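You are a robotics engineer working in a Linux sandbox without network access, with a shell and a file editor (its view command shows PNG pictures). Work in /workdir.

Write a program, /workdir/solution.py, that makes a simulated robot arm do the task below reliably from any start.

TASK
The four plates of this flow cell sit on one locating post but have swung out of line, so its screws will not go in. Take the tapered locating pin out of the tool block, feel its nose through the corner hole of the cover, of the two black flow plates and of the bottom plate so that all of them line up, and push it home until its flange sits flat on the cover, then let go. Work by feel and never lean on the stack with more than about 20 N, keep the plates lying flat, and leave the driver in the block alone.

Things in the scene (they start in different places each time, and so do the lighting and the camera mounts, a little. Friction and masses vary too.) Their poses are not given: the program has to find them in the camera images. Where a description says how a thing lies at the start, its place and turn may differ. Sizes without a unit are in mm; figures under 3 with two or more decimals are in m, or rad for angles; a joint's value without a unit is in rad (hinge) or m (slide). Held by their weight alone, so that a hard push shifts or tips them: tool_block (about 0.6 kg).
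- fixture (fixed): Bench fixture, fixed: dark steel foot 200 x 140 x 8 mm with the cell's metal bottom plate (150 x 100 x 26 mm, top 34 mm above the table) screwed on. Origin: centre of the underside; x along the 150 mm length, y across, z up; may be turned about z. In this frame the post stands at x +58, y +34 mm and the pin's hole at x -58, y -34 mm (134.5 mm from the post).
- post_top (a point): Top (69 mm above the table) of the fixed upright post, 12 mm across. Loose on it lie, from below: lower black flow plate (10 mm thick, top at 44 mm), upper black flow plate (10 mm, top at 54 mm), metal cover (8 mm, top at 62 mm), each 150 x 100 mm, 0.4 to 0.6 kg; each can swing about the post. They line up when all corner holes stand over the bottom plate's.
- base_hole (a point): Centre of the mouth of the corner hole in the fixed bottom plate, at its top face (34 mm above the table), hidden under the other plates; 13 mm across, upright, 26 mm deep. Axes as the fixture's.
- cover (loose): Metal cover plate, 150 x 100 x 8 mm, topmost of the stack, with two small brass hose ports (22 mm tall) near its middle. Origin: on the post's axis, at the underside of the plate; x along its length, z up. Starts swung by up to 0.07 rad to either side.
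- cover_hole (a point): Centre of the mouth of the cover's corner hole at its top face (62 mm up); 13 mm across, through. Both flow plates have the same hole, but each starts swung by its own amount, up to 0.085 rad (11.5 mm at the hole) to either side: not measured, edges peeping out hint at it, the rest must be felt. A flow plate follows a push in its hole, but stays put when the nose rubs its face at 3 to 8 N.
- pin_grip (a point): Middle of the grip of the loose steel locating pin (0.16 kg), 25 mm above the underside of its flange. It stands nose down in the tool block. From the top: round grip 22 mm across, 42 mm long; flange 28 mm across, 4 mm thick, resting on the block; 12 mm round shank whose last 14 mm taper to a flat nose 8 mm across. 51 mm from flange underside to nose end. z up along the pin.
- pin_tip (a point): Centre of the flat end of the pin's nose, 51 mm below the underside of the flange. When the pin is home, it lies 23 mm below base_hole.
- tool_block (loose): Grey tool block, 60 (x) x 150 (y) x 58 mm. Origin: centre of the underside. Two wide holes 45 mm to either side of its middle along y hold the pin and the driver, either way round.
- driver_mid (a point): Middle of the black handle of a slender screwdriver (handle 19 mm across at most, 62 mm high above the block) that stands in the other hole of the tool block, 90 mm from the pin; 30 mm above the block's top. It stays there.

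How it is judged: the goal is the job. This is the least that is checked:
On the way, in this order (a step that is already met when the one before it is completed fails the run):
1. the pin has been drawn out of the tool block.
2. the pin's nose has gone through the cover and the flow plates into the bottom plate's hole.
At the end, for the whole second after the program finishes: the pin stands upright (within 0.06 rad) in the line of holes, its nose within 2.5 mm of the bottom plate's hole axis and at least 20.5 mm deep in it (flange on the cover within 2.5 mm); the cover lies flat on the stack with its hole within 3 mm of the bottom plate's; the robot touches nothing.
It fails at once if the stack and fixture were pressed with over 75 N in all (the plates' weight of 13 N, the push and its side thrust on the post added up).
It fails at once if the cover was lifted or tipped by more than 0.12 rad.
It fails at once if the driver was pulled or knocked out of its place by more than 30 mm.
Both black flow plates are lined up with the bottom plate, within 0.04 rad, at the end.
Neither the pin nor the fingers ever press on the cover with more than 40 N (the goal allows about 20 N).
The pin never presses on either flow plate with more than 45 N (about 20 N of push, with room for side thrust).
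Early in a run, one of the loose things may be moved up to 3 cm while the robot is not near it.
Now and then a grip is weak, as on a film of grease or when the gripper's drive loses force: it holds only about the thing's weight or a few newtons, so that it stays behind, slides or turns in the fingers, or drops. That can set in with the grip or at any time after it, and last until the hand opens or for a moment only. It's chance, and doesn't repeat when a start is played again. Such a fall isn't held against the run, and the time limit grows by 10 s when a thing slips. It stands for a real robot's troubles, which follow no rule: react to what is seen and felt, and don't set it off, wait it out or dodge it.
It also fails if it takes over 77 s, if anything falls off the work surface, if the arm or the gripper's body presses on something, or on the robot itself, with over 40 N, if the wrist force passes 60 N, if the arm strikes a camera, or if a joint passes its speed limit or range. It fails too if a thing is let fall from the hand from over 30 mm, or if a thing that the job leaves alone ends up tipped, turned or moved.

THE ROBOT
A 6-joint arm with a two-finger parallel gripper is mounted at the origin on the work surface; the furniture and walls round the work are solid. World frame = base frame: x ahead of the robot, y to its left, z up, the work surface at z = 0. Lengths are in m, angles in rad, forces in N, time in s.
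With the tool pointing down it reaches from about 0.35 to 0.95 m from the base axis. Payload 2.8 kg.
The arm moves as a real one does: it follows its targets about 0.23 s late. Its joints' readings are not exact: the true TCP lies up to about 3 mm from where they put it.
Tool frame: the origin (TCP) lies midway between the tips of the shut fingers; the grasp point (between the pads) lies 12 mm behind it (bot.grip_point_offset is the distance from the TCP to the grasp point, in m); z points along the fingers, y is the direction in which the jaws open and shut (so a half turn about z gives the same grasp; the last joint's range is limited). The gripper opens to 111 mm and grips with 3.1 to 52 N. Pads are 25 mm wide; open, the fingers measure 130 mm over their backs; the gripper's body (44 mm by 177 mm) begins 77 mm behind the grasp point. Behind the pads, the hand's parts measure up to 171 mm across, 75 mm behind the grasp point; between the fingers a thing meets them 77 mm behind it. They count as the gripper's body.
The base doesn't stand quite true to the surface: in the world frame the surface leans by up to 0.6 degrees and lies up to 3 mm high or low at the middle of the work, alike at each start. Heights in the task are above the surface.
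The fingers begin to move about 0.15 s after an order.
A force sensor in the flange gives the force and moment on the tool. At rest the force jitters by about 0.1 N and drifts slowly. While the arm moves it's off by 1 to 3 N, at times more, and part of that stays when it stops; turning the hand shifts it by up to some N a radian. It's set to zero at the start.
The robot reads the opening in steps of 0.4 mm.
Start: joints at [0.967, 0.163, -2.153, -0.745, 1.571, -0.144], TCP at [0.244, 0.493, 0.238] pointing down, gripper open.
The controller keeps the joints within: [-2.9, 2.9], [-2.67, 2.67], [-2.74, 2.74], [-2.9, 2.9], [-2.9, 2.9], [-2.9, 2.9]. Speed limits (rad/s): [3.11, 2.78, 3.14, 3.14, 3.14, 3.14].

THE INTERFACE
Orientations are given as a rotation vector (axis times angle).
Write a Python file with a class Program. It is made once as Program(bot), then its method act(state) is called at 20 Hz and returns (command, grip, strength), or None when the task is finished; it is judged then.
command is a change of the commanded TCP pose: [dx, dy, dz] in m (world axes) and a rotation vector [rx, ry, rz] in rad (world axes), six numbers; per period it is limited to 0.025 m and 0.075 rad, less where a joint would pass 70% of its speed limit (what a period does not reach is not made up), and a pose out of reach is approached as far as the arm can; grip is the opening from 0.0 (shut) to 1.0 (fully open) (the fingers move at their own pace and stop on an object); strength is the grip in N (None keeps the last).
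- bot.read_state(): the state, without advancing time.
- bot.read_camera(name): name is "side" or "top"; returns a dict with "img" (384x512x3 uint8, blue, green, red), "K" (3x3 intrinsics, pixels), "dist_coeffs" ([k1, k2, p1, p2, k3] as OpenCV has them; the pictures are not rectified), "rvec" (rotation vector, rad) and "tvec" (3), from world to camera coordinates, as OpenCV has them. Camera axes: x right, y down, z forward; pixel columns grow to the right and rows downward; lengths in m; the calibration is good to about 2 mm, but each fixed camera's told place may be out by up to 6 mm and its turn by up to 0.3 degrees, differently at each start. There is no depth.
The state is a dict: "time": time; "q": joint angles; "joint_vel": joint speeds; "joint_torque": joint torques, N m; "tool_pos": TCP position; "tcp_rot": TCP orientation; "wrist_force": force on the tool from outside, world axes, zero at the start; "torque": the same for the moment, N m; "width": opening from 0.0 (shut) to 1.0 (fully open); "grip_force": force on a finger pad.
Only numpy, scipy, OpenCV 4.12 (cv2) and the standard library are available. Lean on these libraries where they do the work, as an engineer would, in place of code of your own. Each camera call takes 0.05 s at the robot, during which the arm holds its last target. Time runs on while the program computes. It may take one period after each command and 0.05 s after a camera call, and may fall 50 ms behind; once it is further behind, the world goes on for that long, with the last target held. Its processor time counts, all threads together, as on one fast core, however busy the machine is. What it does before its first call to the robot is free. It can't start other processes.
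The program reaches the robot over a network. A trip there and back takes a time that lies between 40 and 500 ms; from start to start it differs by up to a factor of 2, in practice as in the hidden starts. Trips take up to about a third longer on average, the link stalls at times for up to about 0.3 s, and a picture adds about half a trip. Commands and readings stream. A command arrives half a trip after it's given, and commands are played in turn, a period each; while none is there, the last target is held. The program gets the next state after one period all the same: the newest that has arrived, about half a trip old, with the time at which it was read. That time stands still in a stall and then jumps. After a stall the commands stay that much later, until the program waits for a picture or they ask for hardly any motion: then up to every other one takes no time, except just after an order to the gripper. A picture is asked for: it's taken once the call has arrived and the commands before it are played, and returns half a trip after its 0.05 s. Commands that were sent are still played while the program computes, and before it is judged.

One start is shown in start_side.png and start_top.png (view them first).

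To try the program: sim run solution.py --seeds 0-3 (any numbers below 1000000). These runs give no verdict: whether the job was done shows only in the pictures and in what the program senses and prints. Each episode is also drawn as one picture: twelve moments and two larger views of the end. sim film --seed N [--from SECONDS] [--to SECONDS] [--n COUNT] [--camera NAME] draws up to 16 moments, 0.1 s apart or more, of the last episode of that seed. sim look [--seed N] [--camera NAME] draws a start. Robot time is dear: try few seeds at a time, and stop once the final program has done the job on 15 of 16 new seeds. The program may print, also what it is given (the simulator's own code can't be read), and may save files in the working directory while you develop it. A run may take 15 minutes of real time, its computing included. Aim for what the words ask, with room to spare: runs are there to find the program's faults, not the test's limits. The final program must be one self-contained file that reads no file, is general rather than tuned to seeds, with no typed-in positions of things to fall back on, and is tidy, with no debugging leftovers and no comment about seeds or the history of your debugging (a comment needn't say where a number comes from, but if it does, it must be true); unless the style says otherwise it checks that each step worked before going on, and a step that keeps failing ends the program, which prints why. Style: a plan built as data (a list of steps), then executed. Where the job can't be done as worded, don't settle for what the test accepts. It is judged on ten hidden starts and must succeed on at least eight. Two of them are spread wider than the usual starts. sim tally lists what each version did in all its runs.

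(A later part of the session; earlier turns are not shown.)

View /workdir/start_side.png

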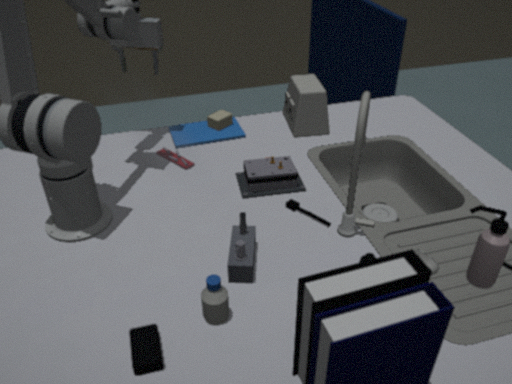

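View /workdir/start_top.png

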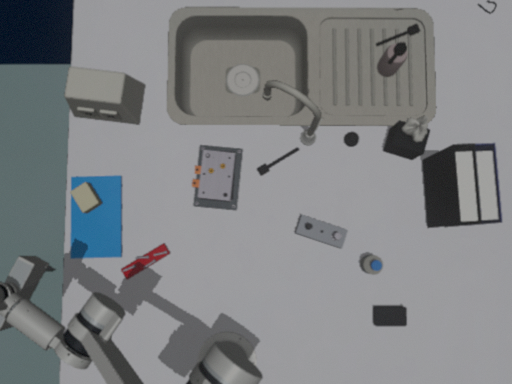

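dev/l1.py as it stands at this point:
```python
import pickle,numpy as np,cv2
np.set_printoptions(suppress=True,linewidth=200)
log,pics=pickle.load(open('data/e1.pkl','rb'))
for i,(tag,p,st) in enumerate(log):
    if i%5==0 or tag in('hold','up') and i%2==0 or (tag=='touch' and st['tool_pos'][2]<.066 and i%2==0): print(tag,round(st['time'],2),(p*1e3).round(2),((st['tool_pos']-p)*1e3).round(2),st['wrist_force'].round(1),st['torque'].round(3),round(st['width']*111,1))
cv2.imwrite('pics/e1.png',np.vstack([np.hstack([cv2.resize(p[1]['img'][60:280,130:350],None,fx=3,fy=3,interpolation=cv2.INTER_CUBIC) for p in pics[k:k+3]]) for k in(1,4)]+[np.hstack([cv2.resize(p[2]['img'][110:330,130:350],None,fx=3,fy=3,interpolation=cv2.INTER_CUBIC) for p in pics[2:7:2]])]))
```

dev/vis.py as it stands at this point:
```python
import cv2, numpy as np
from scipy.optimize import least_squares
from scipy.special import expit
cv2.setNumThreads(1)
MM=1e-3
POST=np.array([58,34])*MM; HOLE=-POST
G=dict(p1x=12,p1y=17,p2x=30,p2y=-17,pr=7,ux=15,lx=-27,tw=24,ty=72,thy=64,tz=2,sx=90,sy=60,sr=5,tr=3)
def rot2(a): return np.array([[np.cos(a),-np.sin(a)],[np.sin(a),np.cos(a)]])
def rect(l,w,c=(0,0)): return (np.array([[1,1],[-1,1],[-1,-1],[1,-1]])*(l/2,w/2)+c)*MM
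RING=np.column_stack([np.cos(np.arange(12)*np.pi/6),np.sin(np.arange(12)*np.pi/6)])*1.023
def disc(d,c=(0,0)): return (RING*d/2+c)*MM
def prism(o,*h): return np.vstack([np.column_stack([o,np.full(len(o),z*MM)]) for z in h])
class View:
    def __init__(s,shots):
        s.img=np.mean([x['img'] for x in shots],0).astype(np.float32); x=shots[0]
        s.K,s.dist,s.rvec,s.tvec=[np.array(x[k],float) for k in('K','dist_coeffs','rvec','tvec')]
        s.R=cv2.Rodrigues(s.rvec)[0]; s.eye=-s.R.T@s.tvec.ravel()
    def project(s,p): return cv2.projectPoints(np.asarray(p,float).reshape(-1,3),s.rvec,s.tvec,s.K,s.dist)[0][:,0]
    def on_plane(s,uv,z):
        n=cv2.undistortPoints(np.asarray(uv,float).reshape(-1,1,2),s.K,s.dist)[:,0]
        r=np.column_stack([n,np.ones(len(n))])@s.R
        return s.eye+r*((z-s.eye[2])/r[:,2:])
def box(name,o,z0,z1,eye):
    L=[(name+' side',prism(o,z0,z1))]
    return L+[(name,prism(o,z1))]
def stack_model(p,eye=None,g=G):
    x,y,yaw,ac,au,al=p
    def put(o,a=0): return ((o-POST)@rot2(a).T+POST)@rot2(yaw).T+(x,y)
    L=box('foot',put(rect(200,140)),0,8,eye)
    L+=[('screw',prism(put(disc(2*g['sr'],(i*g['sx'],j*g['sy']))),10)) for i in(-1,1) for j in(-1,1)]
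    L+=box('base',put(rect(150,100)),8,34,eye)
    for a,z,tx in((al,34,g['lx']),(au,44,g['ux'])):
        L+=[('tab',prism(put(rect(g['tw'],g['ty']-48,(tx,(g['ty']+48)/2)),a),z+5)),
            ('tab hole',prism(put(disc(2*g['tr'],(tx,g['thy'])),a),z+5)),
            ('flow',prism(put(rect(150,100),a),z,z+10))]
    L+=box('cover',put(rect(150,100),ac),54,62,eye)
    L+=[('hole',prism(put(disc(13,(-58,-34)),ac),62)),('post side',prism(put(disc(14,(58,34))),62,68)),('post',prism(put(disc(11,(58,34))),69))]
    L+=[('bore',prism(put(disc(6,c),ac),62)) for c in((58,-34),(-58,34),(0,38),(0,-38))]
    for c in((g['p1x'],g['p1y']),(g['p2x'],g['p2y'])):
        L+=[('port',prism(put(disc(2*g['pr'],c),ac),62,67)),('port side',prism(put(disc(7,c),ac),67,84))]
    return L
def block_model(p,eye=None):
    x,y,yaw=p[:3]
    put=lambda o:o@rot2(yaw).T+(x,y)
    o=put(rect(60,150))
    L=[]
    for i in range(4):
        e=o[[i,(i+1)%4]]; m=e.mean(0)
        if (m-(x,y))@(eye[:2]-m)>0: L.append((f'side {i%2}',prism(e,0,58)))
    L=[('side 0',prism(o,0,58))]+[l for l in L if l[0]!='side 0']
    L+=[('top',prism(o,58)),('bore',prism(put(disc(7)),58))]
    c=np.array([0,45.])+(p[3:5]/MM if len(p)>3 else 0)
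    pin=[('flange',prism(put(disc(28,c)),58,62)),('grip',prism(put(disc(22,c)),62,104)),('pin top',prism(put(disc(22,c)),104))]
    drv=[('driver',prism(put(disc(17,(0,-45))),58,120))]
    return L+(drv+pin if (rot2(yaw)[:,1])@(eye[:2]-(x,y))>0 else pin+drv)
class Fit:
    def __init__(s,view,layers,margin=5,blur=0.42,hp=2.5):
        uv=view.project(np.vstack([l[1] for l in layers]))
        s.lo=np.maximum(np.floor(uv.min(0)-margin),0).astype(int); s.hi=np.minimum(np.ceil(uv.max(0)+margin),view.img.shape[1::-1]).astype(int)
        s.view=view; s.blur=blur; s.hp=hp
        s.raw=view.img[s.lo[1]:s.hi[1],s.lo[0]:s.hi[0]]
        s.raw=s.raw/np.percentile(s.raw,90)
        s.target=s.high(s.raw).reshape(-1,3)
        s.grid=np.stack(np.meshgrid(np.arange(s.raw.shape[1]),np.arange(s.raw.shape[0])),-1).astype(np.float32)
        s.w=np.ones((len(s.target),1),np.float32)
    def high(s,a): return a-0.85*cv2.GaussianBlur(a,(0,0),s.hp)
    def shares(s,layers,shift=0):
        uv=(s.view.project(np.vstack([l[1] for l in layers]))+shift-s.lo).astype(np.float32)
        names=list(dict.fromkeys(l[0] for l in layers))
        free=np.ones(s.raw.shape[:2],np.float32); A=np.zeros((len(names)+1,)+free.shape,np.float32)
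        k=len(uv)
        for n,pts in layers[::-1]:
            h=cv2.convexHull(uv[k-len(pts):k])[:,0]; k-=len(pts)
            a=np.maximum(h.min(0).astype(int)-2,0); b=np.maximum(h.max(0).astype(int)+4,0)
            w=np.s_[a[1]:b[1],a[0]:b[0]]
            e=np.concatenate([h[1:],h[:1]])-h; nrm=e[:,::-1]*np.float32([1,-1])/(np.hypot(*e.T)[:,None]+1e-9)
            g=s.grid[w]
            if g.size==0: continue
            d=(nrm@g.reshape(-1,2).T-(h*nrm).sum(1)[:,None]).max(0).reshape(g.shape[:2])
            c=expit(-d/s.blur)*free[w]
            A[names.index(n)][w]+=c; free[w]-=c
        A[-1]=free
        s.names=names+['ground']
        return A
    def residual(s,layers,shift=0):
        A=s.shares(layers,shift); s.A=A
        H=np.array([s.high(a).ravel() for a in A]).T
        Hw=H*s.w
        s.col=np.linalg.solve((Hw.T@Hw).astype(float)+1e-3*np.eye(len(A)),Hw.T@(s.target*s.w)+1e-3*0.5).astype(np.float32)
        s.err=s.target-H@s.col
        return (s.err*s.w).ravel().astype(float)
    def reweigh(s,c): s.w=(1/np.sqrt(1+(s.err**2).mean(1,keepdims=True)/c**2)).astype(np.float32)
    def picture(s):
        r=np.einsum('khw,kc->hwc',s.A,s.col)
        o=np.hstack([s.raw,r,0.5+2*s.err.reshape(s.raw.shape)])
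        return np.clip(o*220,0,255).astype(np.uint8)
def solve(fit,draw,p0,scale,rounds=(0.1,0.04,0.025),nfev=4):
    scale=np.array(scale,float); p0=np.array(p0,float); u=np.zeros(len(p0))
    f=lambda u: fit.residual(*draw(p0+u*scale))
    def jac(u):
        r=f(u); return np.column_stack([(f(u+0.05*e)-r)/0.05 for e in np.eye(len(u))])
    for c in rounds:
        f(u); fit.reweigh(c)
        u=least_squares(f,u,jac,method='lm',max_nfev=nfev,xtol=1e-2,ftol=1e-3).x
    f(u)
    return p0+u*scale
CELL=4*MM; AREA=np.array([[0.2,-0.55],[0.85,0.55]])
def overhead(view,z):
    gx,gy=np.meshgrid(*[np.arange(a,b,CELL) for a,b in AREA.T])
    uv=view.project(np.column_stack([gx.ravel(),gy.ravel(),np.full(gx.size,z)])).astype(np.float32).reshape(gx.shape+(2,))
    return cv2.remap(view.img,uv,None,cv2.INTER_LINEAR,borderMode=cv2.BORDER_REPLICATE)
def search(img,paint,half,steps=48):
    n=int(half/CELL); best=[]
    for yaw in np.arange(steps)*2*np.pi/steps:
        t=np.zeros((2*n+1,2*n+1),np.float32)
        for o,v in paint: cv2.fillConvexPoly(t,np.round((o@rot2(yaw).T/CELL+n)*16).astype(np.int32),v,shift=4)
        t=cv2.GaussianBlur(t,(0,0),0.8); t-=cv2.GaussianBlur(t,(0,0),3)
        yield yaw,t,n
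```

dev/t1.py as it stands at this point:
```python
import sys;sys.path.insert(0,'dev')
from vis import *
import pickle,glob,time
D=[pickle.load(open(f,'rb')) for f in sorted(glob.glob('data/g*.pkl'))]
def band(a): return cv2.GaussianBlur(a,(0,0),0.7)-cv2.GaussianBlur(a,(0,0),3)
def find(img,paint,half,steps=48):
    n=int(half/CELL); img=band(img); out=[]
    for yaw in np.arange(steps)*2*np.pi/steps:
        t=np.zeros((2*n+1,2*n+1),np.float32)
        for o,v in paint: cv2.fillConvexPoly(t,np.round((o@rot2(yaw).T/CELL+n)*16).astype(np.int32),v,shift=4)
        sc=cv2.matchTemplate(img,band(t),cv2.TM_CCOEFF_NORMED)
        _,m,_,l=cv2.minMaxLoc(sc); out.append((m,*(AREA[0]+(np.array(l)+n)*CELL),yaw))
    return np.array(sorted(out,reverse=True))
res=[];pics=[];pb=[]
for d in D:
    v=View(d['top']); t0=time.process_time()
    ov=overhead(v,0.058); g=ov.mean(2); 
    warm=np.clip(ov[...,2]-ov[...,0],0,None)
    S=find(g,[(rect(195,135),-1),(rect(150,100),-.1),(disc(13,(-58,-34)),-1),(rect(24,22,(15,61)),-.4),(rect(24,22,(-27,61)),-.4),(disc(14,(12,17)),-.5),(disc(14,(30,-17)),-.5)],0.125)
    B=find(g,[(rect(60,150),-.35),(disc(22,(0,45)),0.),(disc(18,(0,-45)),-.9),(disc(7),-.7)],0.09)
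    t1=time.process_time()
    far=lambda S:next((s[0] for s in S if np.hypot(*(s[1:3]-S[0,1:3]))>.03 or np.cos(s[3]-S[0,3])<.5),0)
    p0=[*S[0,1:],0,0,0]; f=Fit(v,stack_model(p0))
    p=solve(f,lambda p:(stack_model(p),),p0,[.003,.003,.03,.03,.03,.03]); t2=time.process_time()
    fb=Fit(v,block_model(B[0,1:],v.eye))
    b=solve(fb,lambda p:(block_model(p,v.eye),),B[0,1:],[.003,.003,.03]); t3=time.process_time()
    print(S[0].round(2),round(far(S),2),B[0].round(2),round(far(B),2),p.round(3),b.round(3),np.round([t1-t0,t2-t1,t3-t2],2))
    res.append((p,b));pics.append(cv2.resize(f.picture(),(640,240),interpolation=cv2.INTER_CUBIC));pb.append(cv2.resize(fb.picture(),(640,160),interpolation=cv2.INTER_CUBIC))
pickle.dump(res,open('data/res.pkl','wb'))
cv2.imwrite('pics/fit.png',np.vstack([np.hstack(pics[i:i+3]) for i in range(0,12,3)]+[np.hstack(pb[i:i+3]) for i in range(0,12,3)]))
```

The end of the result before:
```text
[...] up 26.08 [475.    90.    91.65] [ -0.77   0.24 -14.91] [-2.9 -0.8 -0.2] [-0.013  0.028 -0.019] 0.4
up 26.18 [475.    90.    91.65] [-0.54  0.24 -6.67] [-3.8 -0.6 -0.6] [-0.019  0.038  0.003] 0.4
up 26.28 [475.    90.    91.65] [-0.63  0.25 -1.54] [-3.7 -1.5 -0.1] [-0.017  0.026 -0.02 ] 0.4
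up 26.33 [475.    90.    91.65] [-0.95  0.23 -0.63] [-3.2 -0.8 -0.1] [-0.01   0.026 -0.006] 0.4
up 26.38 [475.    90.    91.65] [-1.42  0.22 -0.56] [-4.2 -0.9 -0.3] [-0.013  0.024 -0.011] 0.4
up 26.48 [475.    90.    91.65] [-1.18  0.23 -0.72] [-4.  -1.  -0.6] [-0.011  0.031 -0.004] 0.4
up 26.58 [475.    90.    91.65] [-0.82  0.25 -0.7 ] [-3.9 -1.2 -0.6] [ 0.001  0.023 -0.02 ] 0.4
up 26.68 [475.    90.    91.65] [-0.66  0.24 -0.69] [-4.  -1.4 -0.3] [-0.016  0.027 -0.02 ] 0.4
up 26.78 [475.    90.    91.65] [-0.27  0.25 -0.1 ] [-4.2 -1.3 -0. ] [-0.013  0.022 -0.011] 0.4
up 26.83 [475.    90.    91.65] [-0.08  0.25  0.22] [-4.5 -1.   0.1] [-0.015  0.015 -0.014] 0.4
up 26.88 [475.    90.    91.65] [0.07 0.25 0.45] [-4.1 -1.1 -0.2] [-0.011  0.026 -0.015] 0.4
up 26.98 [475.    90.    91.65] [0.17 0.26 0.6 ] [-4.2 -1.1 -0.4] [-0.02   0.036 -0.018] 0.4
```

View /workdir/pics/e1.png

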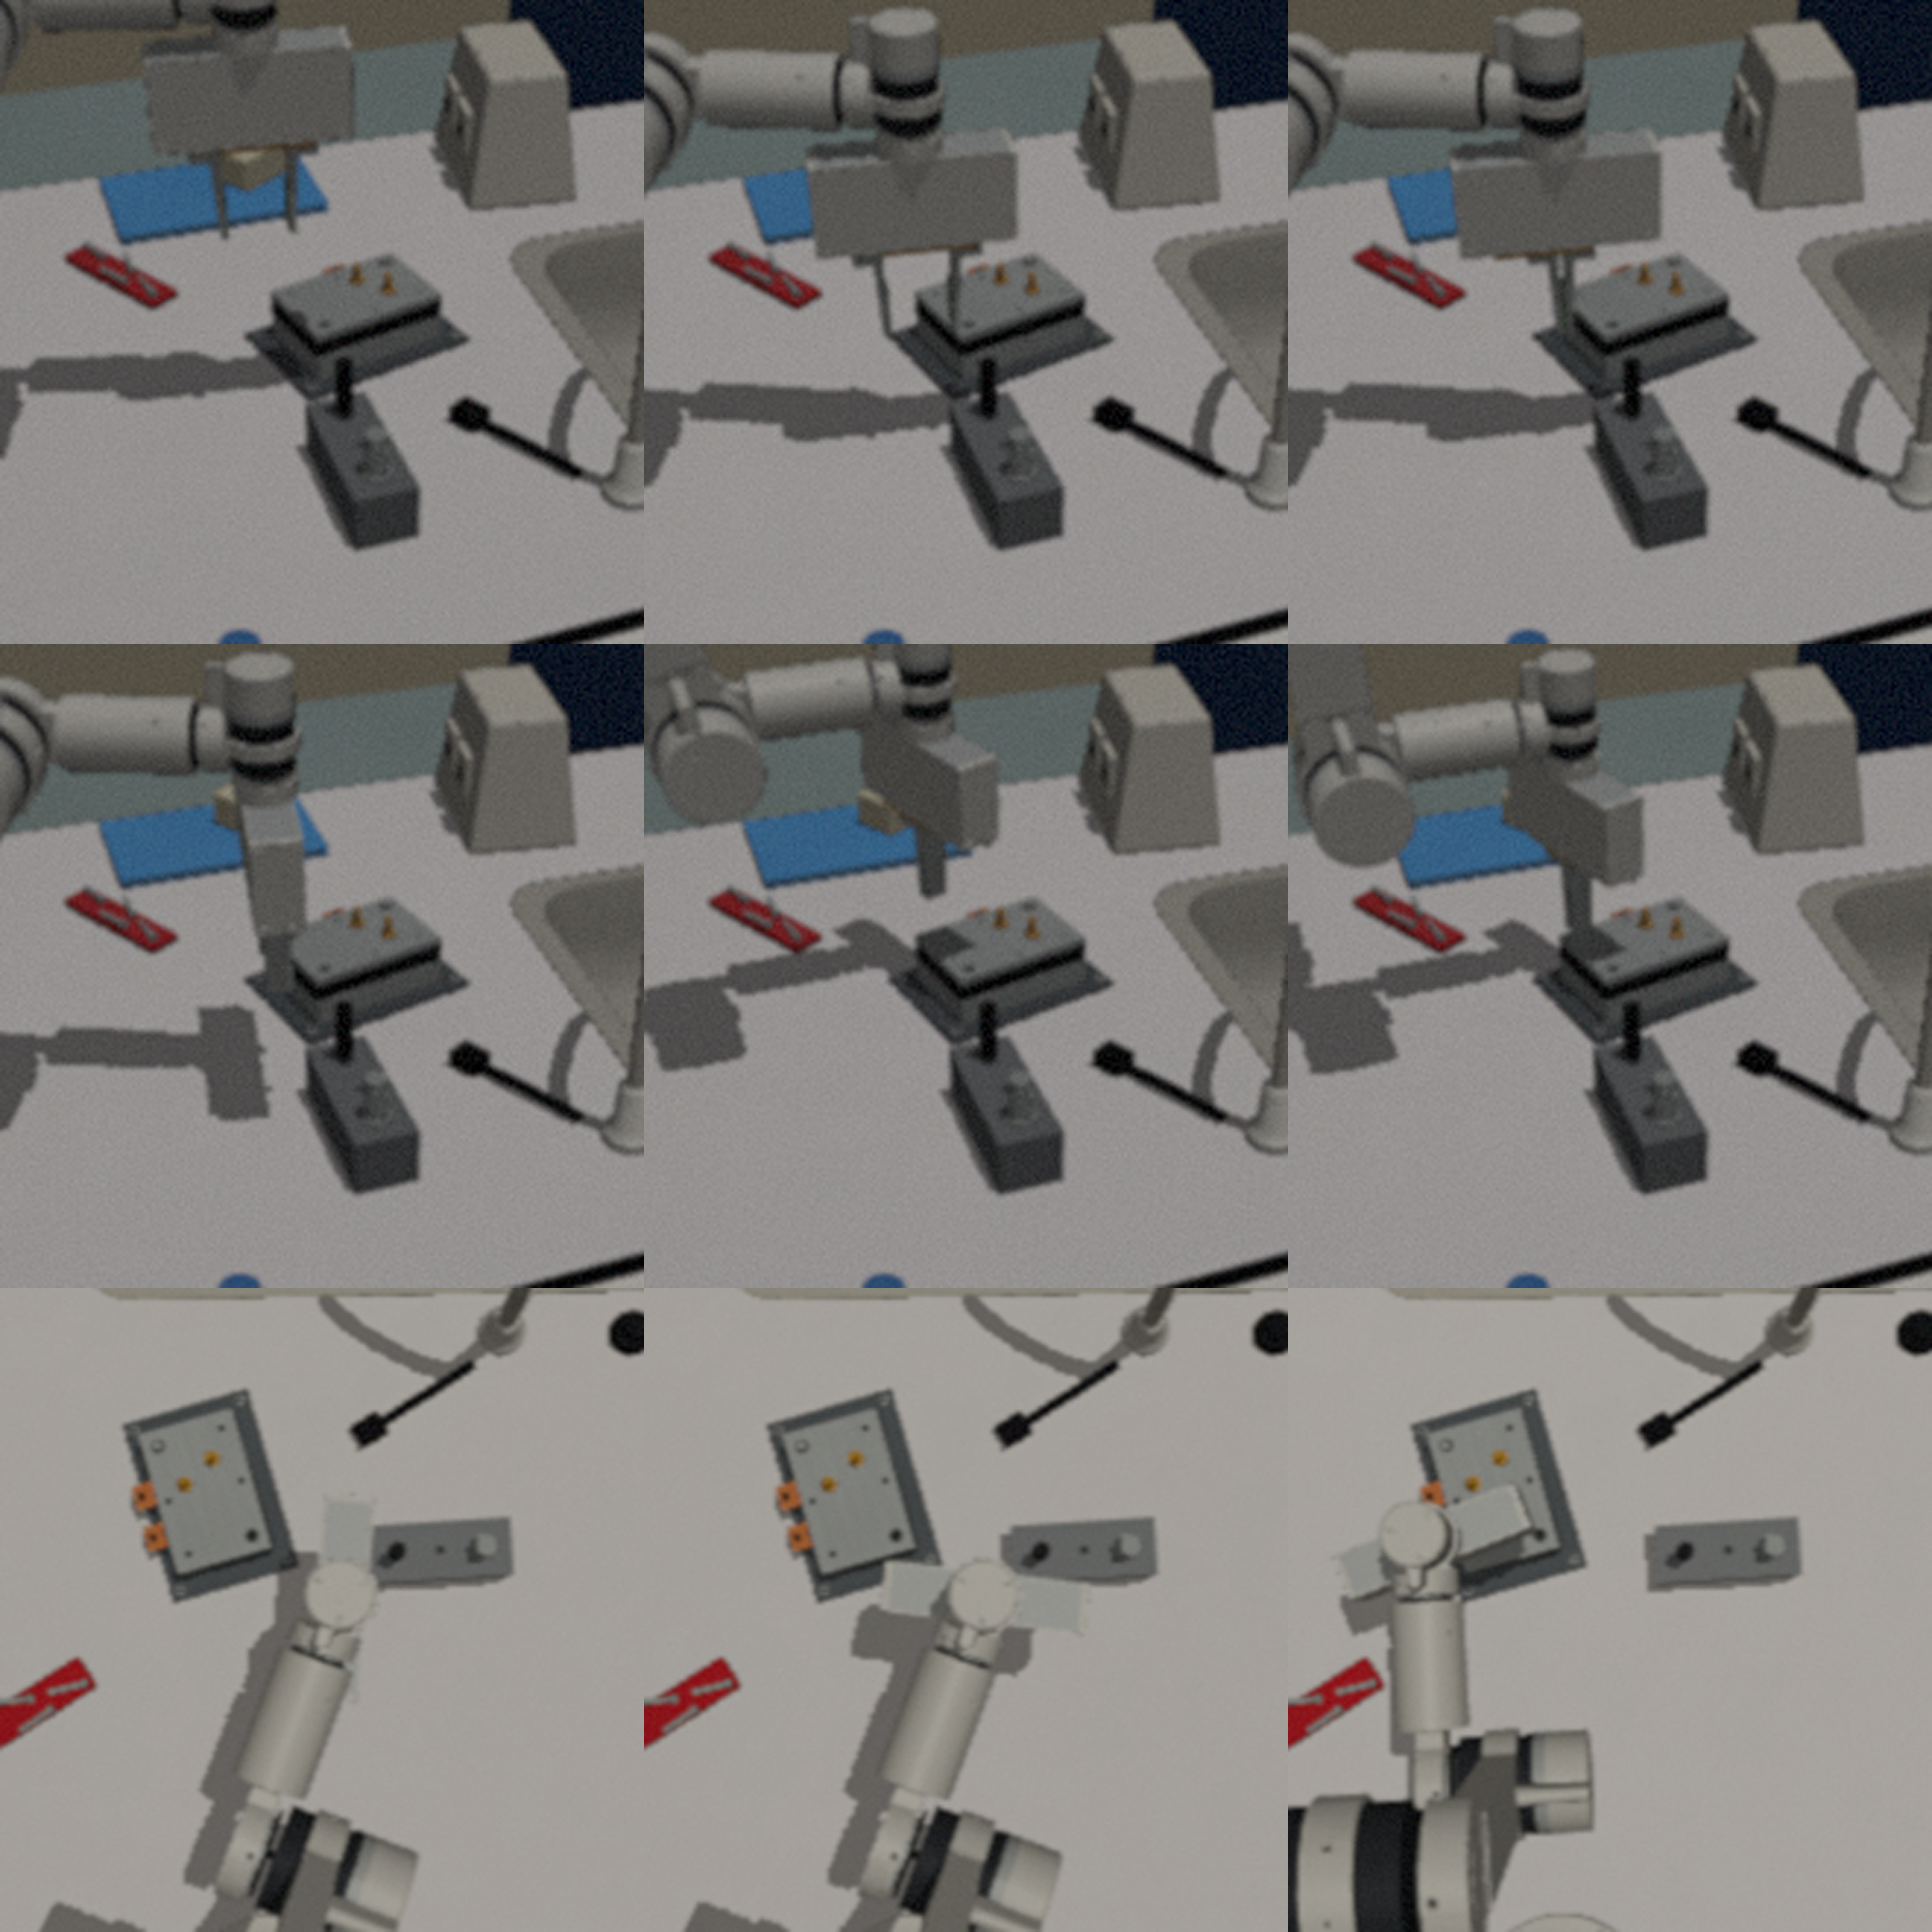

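```bash
cd /workdir; cat > dev/t3.py <<'E'
import sys;sys.path.insert(0,'dev')
from vis import *
import pickle,glob,time
from scipy.spatial.transform import Rotation as Ro
np.set_printoptions(suppress=True,linewidth=200)
log,pics=pickle.load(open('data/e1.pkl','rb'))
bg=View([pics[0][1]])
H=dict(bl=177,bw=44,b0=89,b1=165,by=0,bx=0,ft=8,fw=25,ft0=6,fw0=22,f0=0,nd=58,n1=200)
def hand(st,eye,g):
    R=Ro.from_rotvec(st['tcp_rot']).as_matrix(); p=st['tool_pos']; w=st['width']*111
    put=lambda q:(q*[1,1,-1])@R.T+p
    e=(eye-p)@R; sx,sy=np.sign(e[:2])
    L=[]
    for s in(-sy,sy):
        o0=rect(g['fw0'],g['ft0'],(0,s*(w+g['ft0'])/2)); o1=rect(g['fw'],g['ft'],(0,s*(w+g['ft'])/2))
        L+=[('finger',put(np.vstack([prism(o0,g['f0']),prism(o1,92)])))]
    o=rect(g['bw'],g['bl'],(g['bx'],g['by']))
    c=np.array([g['bx'],g['by']])*MM
    L+=[('body',put(prism(o,g['b0'],g['b1']))),('end',put(prism(o[(o-c)[:,1]*sy>0],g['b0'],g['b1']))),('lid',put(prism(o,g['b1']))),('neck',put(prism(disc(g['nd']),g['b1'],g['n1'])))]
    return L
class BF(Fit):
    def setbg(s,bg):
        s.bg=bg.img[s.lo[1]:s.hi[1],s.lo[0]:s.hi[0]]/np.percentile(s.view.img[s.lo[1]:s.hi[1],s.lo[0]:s.hi[0]],90)
    def residual(s,layers,shift=0):
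        A=s.shares(layers,shift); s.A=A[:-1]; s.free=A[-1]
        s.target=s.high(s.raw-A[-1][...,None]*s.bg).reshape(-1,3)
        H=np.array([s.high(a).ravel() for a in s.A]).T; Hw=H*s.w
        s.col=np.linalg.solve((Hw.T@Hw).astype(float)+1e-2*np.eye(len(s.A)),Hw.T@(s.target*s.w)+1e-2*0.5).astype(np.float32)
        s.err=s.target-H@s.col
        return (s.err*s.w).ravel().astype(float)
    def picture(s):
        r=np.einsum('khw,kc->hwc',s.A,s.col)+s.free[...,None]*s.bg
        return np.clip(np.hstack([s.raw,r,0.5+2*s.err.reshape(s.raw.shape)])*220,0,255).astype(np.uint8)
g=dict(H); keys=[k for k in g if k not in('n1','f0','bw','bl')]
S=[np.zeros(2) for _ in pics[1:]]
for it in range(6):
    Fs=[];HH=0;bb=0
    for i,(st,sd,_) in enumerate(pics[1:]):
        v=View([sd]); f=BF(v,hand(st,v.eye,g),margin=8,blur=.5); f.setbg(bg)
        S[i]=solve(f,lambda p:(hand(st,v.eye,g),p),S[i],[1,1],rounds=(.2,.06),nfev=8);Fs.append(f)
        r=lambda p,g:f.residual(hand(st,v.eye,g),p)
        p=S[i];r0=r(p,g)
        Jp=np.column_stack([r(p+e*.05,g)-r0 for e in np.eye(2)])
        Jg=np.column_stack([(r(p,{**g,k:g[k]+.1})-r0)/.1 for k in keys]); r(p,g)
        Jg-=Jp@np.linalg.lstsq(Jp,Jg,rcond=None)[0]
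        HH=HH+Jg.T@Jg; bb=bb+Jg.T@r0
    for k,dv in zip(keys,-np.linalg.solve(HH+1e-4*np.eye(len(keys)),bb)): g[k]+=dv
    print({k:round(float(v),1) for k,v in g.items()})
print(np.round(S,2)); print(dict(zip(f.names,f.col.mean(1).round(2))))
P=[cv2.resize(f.picture(),None,fx=4,fy=4,interpolation=cv2.INTER_CUBIC) for f in Fs]
P=[cv2.copyMakeBorder(p,0,420-p.shape[0],0,1080-p.shape[1],0) for p in P]
cv2.imwrite('pics/fit.png',np.vstack([np.hstack(P[i:i+2]) for i in(0,2,4)]))
E
python3 dev/t3.py
```

View /workdir/pics/fit.png

```text
{'bl': 177.0, 'bw': 44.0, 'b0': 90.5, 'b1': 166.9, 'by': 0.1, 'bx': -0.6, 'ft': 10.7, 'fw': 23.7, 'ft0': 6.3, 'fw0': 23.6, 'f0': 0.0, 'nd': 57.2, 'n1': 200.0}
{'bl': 177.0, 'bw': 44.0, 'b0': 91.0, 'b1': 168.1, 'by': 0.1, 'bx': -0.7, 'ft': 11.8, 'fw': 23.0, 'ft0': 6.3, 'fw0': 23.9, 'f0': 0.0, 'nd': 56.4, 'n1': 200.0}
{'bl': 177.0, 'bw': 44.0, 'b0': 91.3, 'b1': 169.3, 'by': 0.1, 'bx': -0.8, 'ft': 12.1, 'fw': 22.7, 'ft0': 6.3, 'fw0': 24.0, 'f0': 0.0, 'nd': 55.9, 'n1': 200.0}
{'bl': 177.0, 'bw': 44.0, 'b0': 91.7, 'b1': 170.4, 'by': 0.1, 'bx': -0.8, 'ft': 12.2, 'fw': 22.6, 'ft0': 6.3, 'fw0': 23.9, 'f0': 0.0, 'nd': 55.6, 'n1': 200.0}
{'bl': 177.0, 'bw': 44.0, 'b0': 91.9, 'b1': 171.5, 'by': 0.1, 'bx': -0.8, 'ft': 12.3, 'fw': 22.7, 'ft0': 6.3, 'fw0': 23.9, 'f0': 0.0, 'nd': 55.4, 'n1': 200.0}
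{'bl': 177.0, 'bw': 44.0, 'b0': 92.1, 'b1': 172.6, 'by': 0.1, 'bx': -0.8, 'ft': 12.3, 'fw': 22.8, 'ft0': 6.3, 'fw0': 23.8, 'f0': 0.0, 'nd': 55.4, 'n1': 200.0}
[[ 1.67  1.68]
 [ 1.35  1.5 ]
 [ 1.35  0.71]
 [ 1.49 -1.42]
 [ 1.42  0.78]
 [ 1.34  0.19]]
{'finger': np.float32(0.39), 'body': np.float32(0.47), 'end': np.float32(0.57), 'lid': np.float32(0.61), 'neck': np.float32(0.51)}
```

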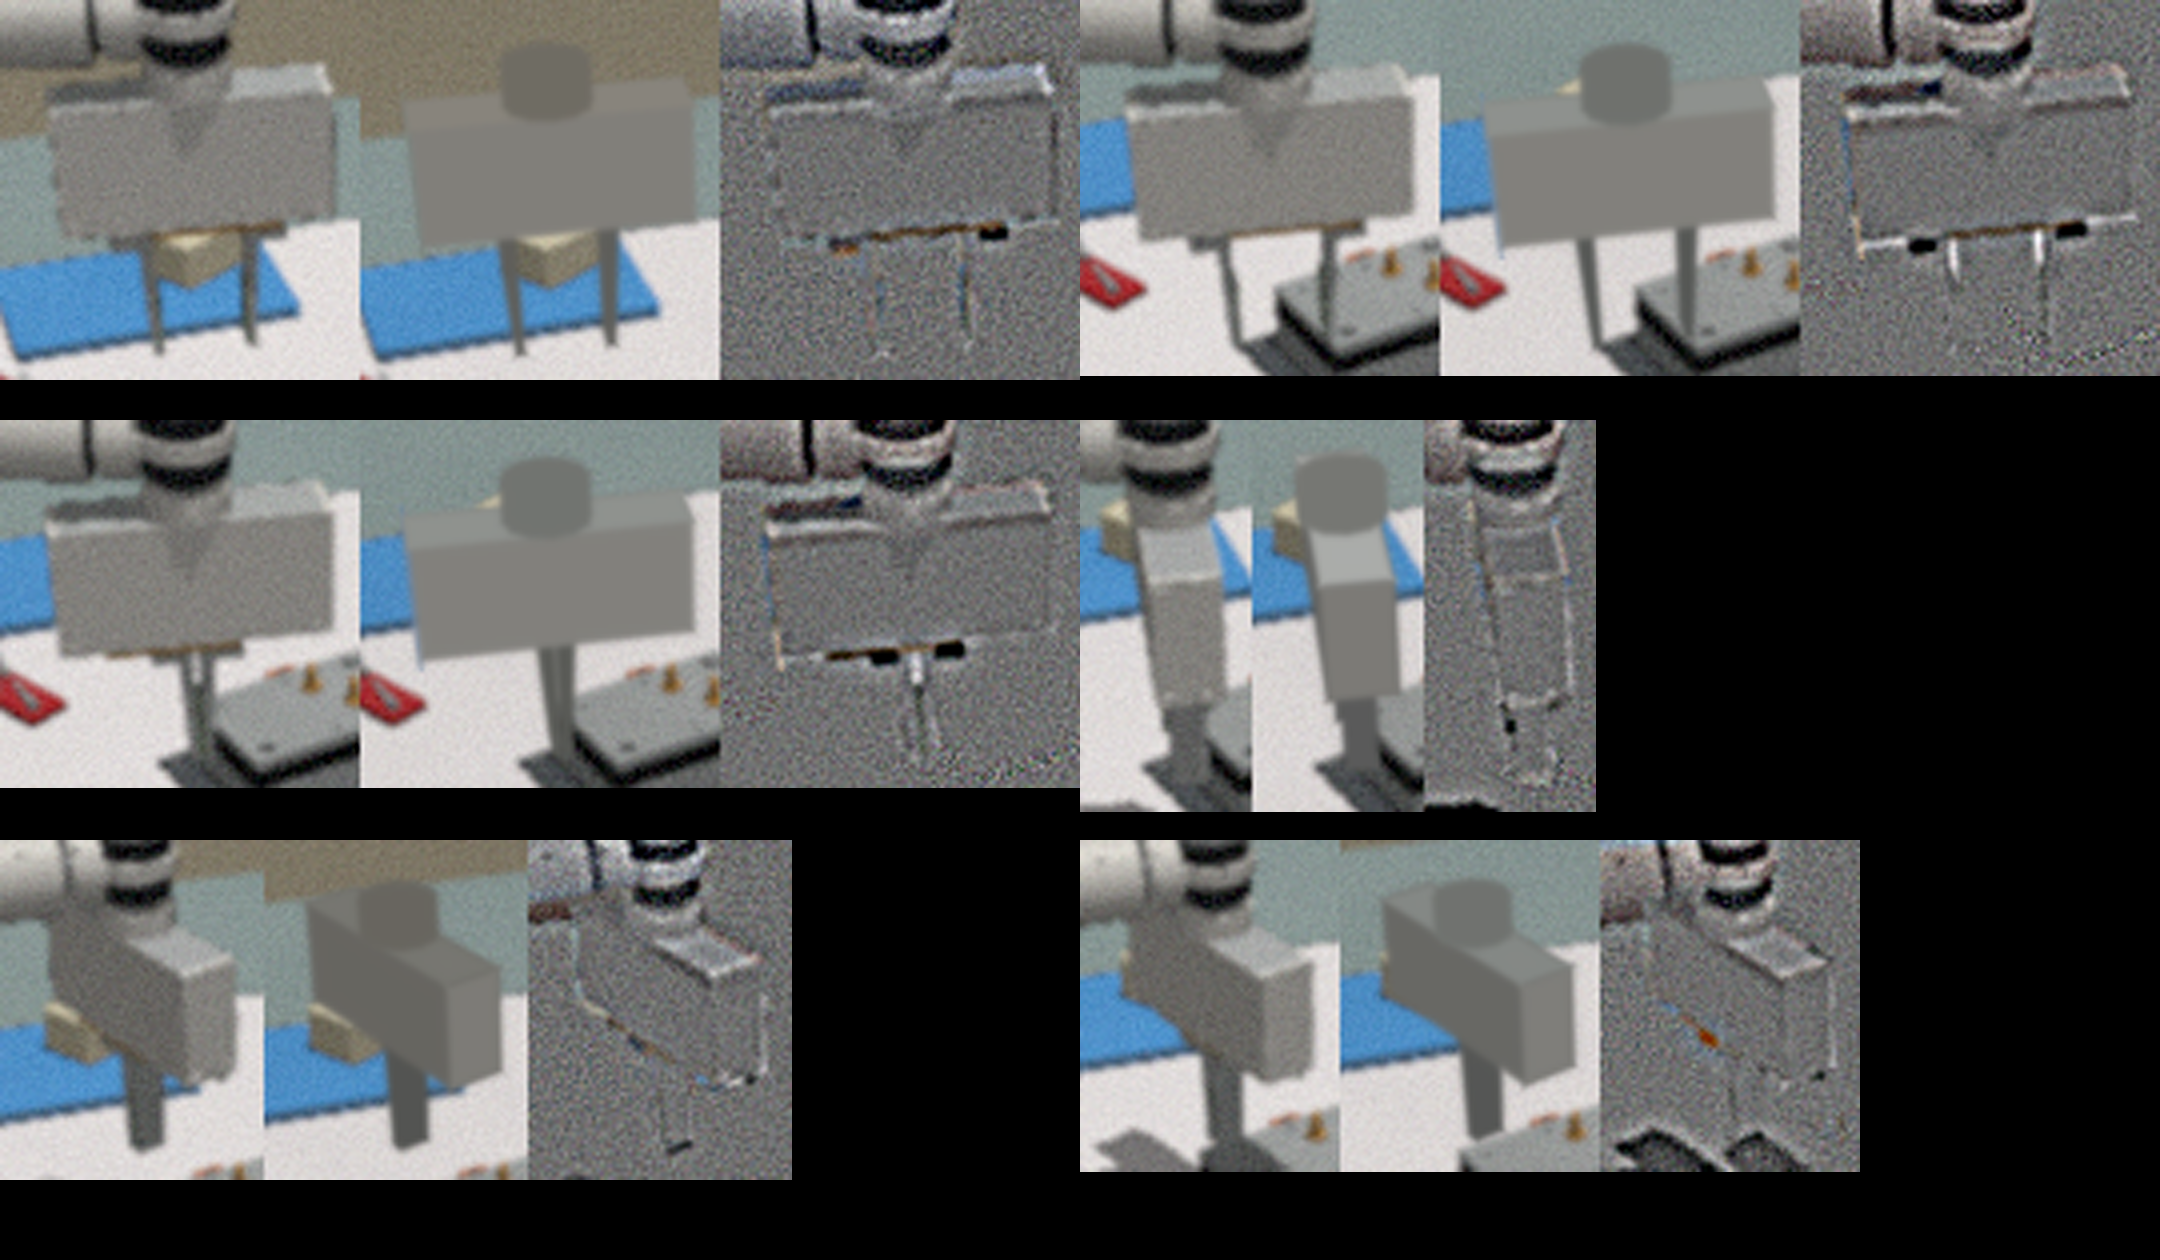

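```bash
cd /workdir; python3 - <<'E'
s=open('dev/t3.py').read()
s=s.replace("b0=89,b1=165,by=0,bx=0,ft=8,fw=25,ft0=6,fw0=22,f0=0,nd=58,n1=200)","b0=97,b1=182,by=0,bx=0,ft=9,fw=24,ft0=6,fw0=24,f0=0,nd=58,n1=200,r0=89,rw=30,rl=100,bl1=177,bw1=44,fi=3)")
s=s.replace("o1=rect(g['fw'],g['ft'],(0,s*(w+g['ft'])/2))","o1=rect(g['fw'],g['ft']-g['fi'],(0,s*(w+g['ft']+g['fi'])/2))")
s=s.replace("    c=np.array([g['bx']","    o1=rect(g['bw1'],g['bl1'],(g['bx'],g['by']))\n    L+=[('rail',put(prism(rect(g['rw'],g['rl']),g['r0'],100)))]\n    c=np.array([g['bx']")
s=s.replace("put(prism(o,g['b0'],g['b1']))","put(np.vstack([prism(o,g['b0']),prism(o1,g['b1'])]))").replace("put(prism(o[(o-c)[:,1]*sy>0],g['b0'],g['b1']))","put(np.vstack([prism(o[(o-c)[:,1]*sy>0],g['b0']),prism(o1[(o-c)[:,1]*sy>0],g['b1'])]))").replace("('lid',put(prism(o,g['b1'])))","('lid',put(prism(o1[o1[:,1]*sy>0].tolist()+[[-.022,0],[.022,0]],g['b1'])))")
s=s.replace("('n1','f0','bw','bl')","('n1','f0','rw','by','bx')").replace("range(6):","range(12):").replace("np.zeros(2) for","np.array([1.4,.8]) for")
open('dev/t3.py','w').write(s)
E
python3 dev/t3.py
```

View /workdir/pics/fit.png

```text
{'bl': 175.5, 'bw': 42.7, 'b0': 96.1, 'b1': 181.8, 'by': 0.0, 'bx': 0.0, 'ft': 10.7, 'fw': 24.1, 'ft0': 6.2, 'fw0': 23.5, 'f0': 0.0, 'nd': 56.2, 'n1': 200.0, 'r0': 88.1, 'rw': 30.0, 'rl': 101.8, 'bl1': 177.6, 'bw1': 43.0, 'fi': 2.7}
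{'bl': 174.9, 'bw': 42.0, 'b0': 95.6, 'b1': 181.6, 'by': 0.0, 'bx': 0.0, 'ft': 11.4, 'fw': 23.8, 'ft0': 6.2, 'fw0': 23.3, 'f0': 0.0, 'nd': 55.2, 'n1': 200.0, 'r0': 87.5, 'rw': 30.0, 'rl': 103.6, 'bl1': 177.9, 'bw1': 42.5, 'fi': 2.7}
{'bl': 174.7, 'bw': 41.6, 'b0': 95.3, 'b1': 181.6, 'by': 0.0, 'bx': 0.0, 'ft': 11.6, 'fw': 23.6, 'ft0': 6.3, 'fw0': 23.2, 'f0': 0.0, 'nd': 54.7, 'n1': 200.0, 'r0': 87.2, 'rw': 30.0, 'rl': 104.7, 'bl1': 178.1, 'bw1': 42.3, 'fi': 2.8}
{'bl': 174.6, 'bw': 41.4, 'b0': 95.0, 'b1': 181.6, 'by': 0.0, 'bx': 0.0, 'ft': 11.7, 'fw': 23.5, 'ft0': 6.4, 'fw0': 23.1, 'f0': 0.0, 'nd': 54.3, 'n1': 200.0, 'r0': 86.9, 'rw': 30.0, 'rl': 105.4, 'bl1': 178.2, 'bw1': 42.2, 'fi': 2.9}
{'bl': 174.5, 'bw': 41.4, 'b0': 94.9, 'b1': 181.6, 'by': 0.0, 'bx': 0.0, 'ft': 11.8, 'fw': 23.5, 'ft0': 6.4, 'fw0': 23.0, 'f0': 0.0, 'nd': 54.1, 'n1': 200.0, 'r0': 86.7, 'rw': 30.0, 'rl': 106.2, 'bl1': 178.3, 'bw1': 42.1, 'fi': 2.9}
{'bl': 174.5, 'bw': 41.3, 'b0': 94.8, 'b1': 181.7, 'by': 0.0, 'bx': 0.0, 'ft': 11.8, 'fw': 23.5, 'ft0': 6.4, 'fw0': 23.0, 'f0': 0.0, 'nd': 54.0, 'n1': 200.0, 'r0': 86.7, 'rw': 30.0, 'rl': 107.4, 'bl1': 178.3, 'bw1': 42.0, 'fi': 3.0}
{'bl': 174.5, 'bw': 41.3, 'b0': 94.6, 'b1': 181.7, 'by': 0.0, 'bx': 0.0, 'ft': 11.8, 'fw': 23.5, 'ft0': 6.4, 'fw0': 23.0, 'f0': 0.0, 'nd': 53.9, 'n1': 200.0, 'r0': 86.6, 'rw': 30.0, 'rl': 109.1, 'bl1': 178.4, 'bw1': 42.0, 'fi': 3.0}
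{'bl': 174.5, 'bw': 41.2, 'b0': 94.6, 'b1': 181.7, 'by': 0.0, 'bx': 0.0, 'ft': 11.8, 'fw': 23.5, 'ft0': 6.4, 'fw0': 23.0, 'f0': 0.0, 'nd': 53.8, 'n1': 200.0, 'r0': 86.5, 'rw': 30.0, 'rl': 110.4, 'bl1': 178.4, 'bw1': 41.9, 'fi': 3.0}
{'bl': 174.5, 'bw': 41.2, 'b0': 94.5, 'b1': 181.7, 'by': 0.0, 'bx': 0.0, 'ft': 11.8, 'fw': 23.5, 'ft0': 6.4, 'fw0': 23.0, 'f0': 0.0, 'nd': 53.7, 'n1': 200.0, 'r0': 86.4, 'rw': 30.0, 'rl': 111.4, 'bl1': 178.4, 'bw1': 41.8, 'fi': 3.0}
{'bl': 174.5, 'bw': 41.2, 'b0': 94.5, 'b1': 181.7, 'by': 0.0, 'bx': 0.0, 'ft': 11.9, 'fw': 23.4, 'ft0': 6.4, 'fw0': 23.0, 'f0': 0.0, 'nd': 53.6, 'n1': 200.0, 'r0': 86.4, 'rw': 30.0, 'rl': 112.1, 'bl1': 178.4, 'bw1': 41.8, 'fi': 3.0}
{'bl': 174.5, 'bw': 41.2, 'b0': 94.6, 'b1': 181.8, 'by': 0.0, 'bx': 0.0, 'ft': 11.9, 'fw': 23.5, 'ft0': 6.4, 'fw0': 23.0, 'f0': 0.0, 'nd': 53.6, 'n1': 200.0, 'r0': 86.4, 'rw': 30.0, 'rl': 112.6, 'bl1': 178.4, 'bw1': 41.7, 'fi': 3.0}
{'bl': 174.5, 'bw': 41.3, 'b0': 94.6, 'b1': 181.8, 'by': 0.0, 'bx': 0.0, 'ft': 11.9, 'fw': 23.5, 'ft0': 6.4, 'fw0': 22.9, 'f0': 0.0, 'nd': 53.6, 'n1': 200.0, 'r0': 86.5, 'rw': 30.0, 'rl': 112.7, 'bl1': 178.4, 'bw1': 41.7, 'fi': 3.0}
[[1.67 1.39]
 [1.49 1.54]
 [1.51 1.54]
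 [1.49 2.  ]
 [1.45 1.57]
 [1.44 1.72]]
{'finger': np.float32(0.39), 'rail': np.float32(0.4), 'body': np.float32(0.46), 'end': np.float32(0.57), 'lid': np.float32(0.77), 'neck': np.float32(0.47)}
```

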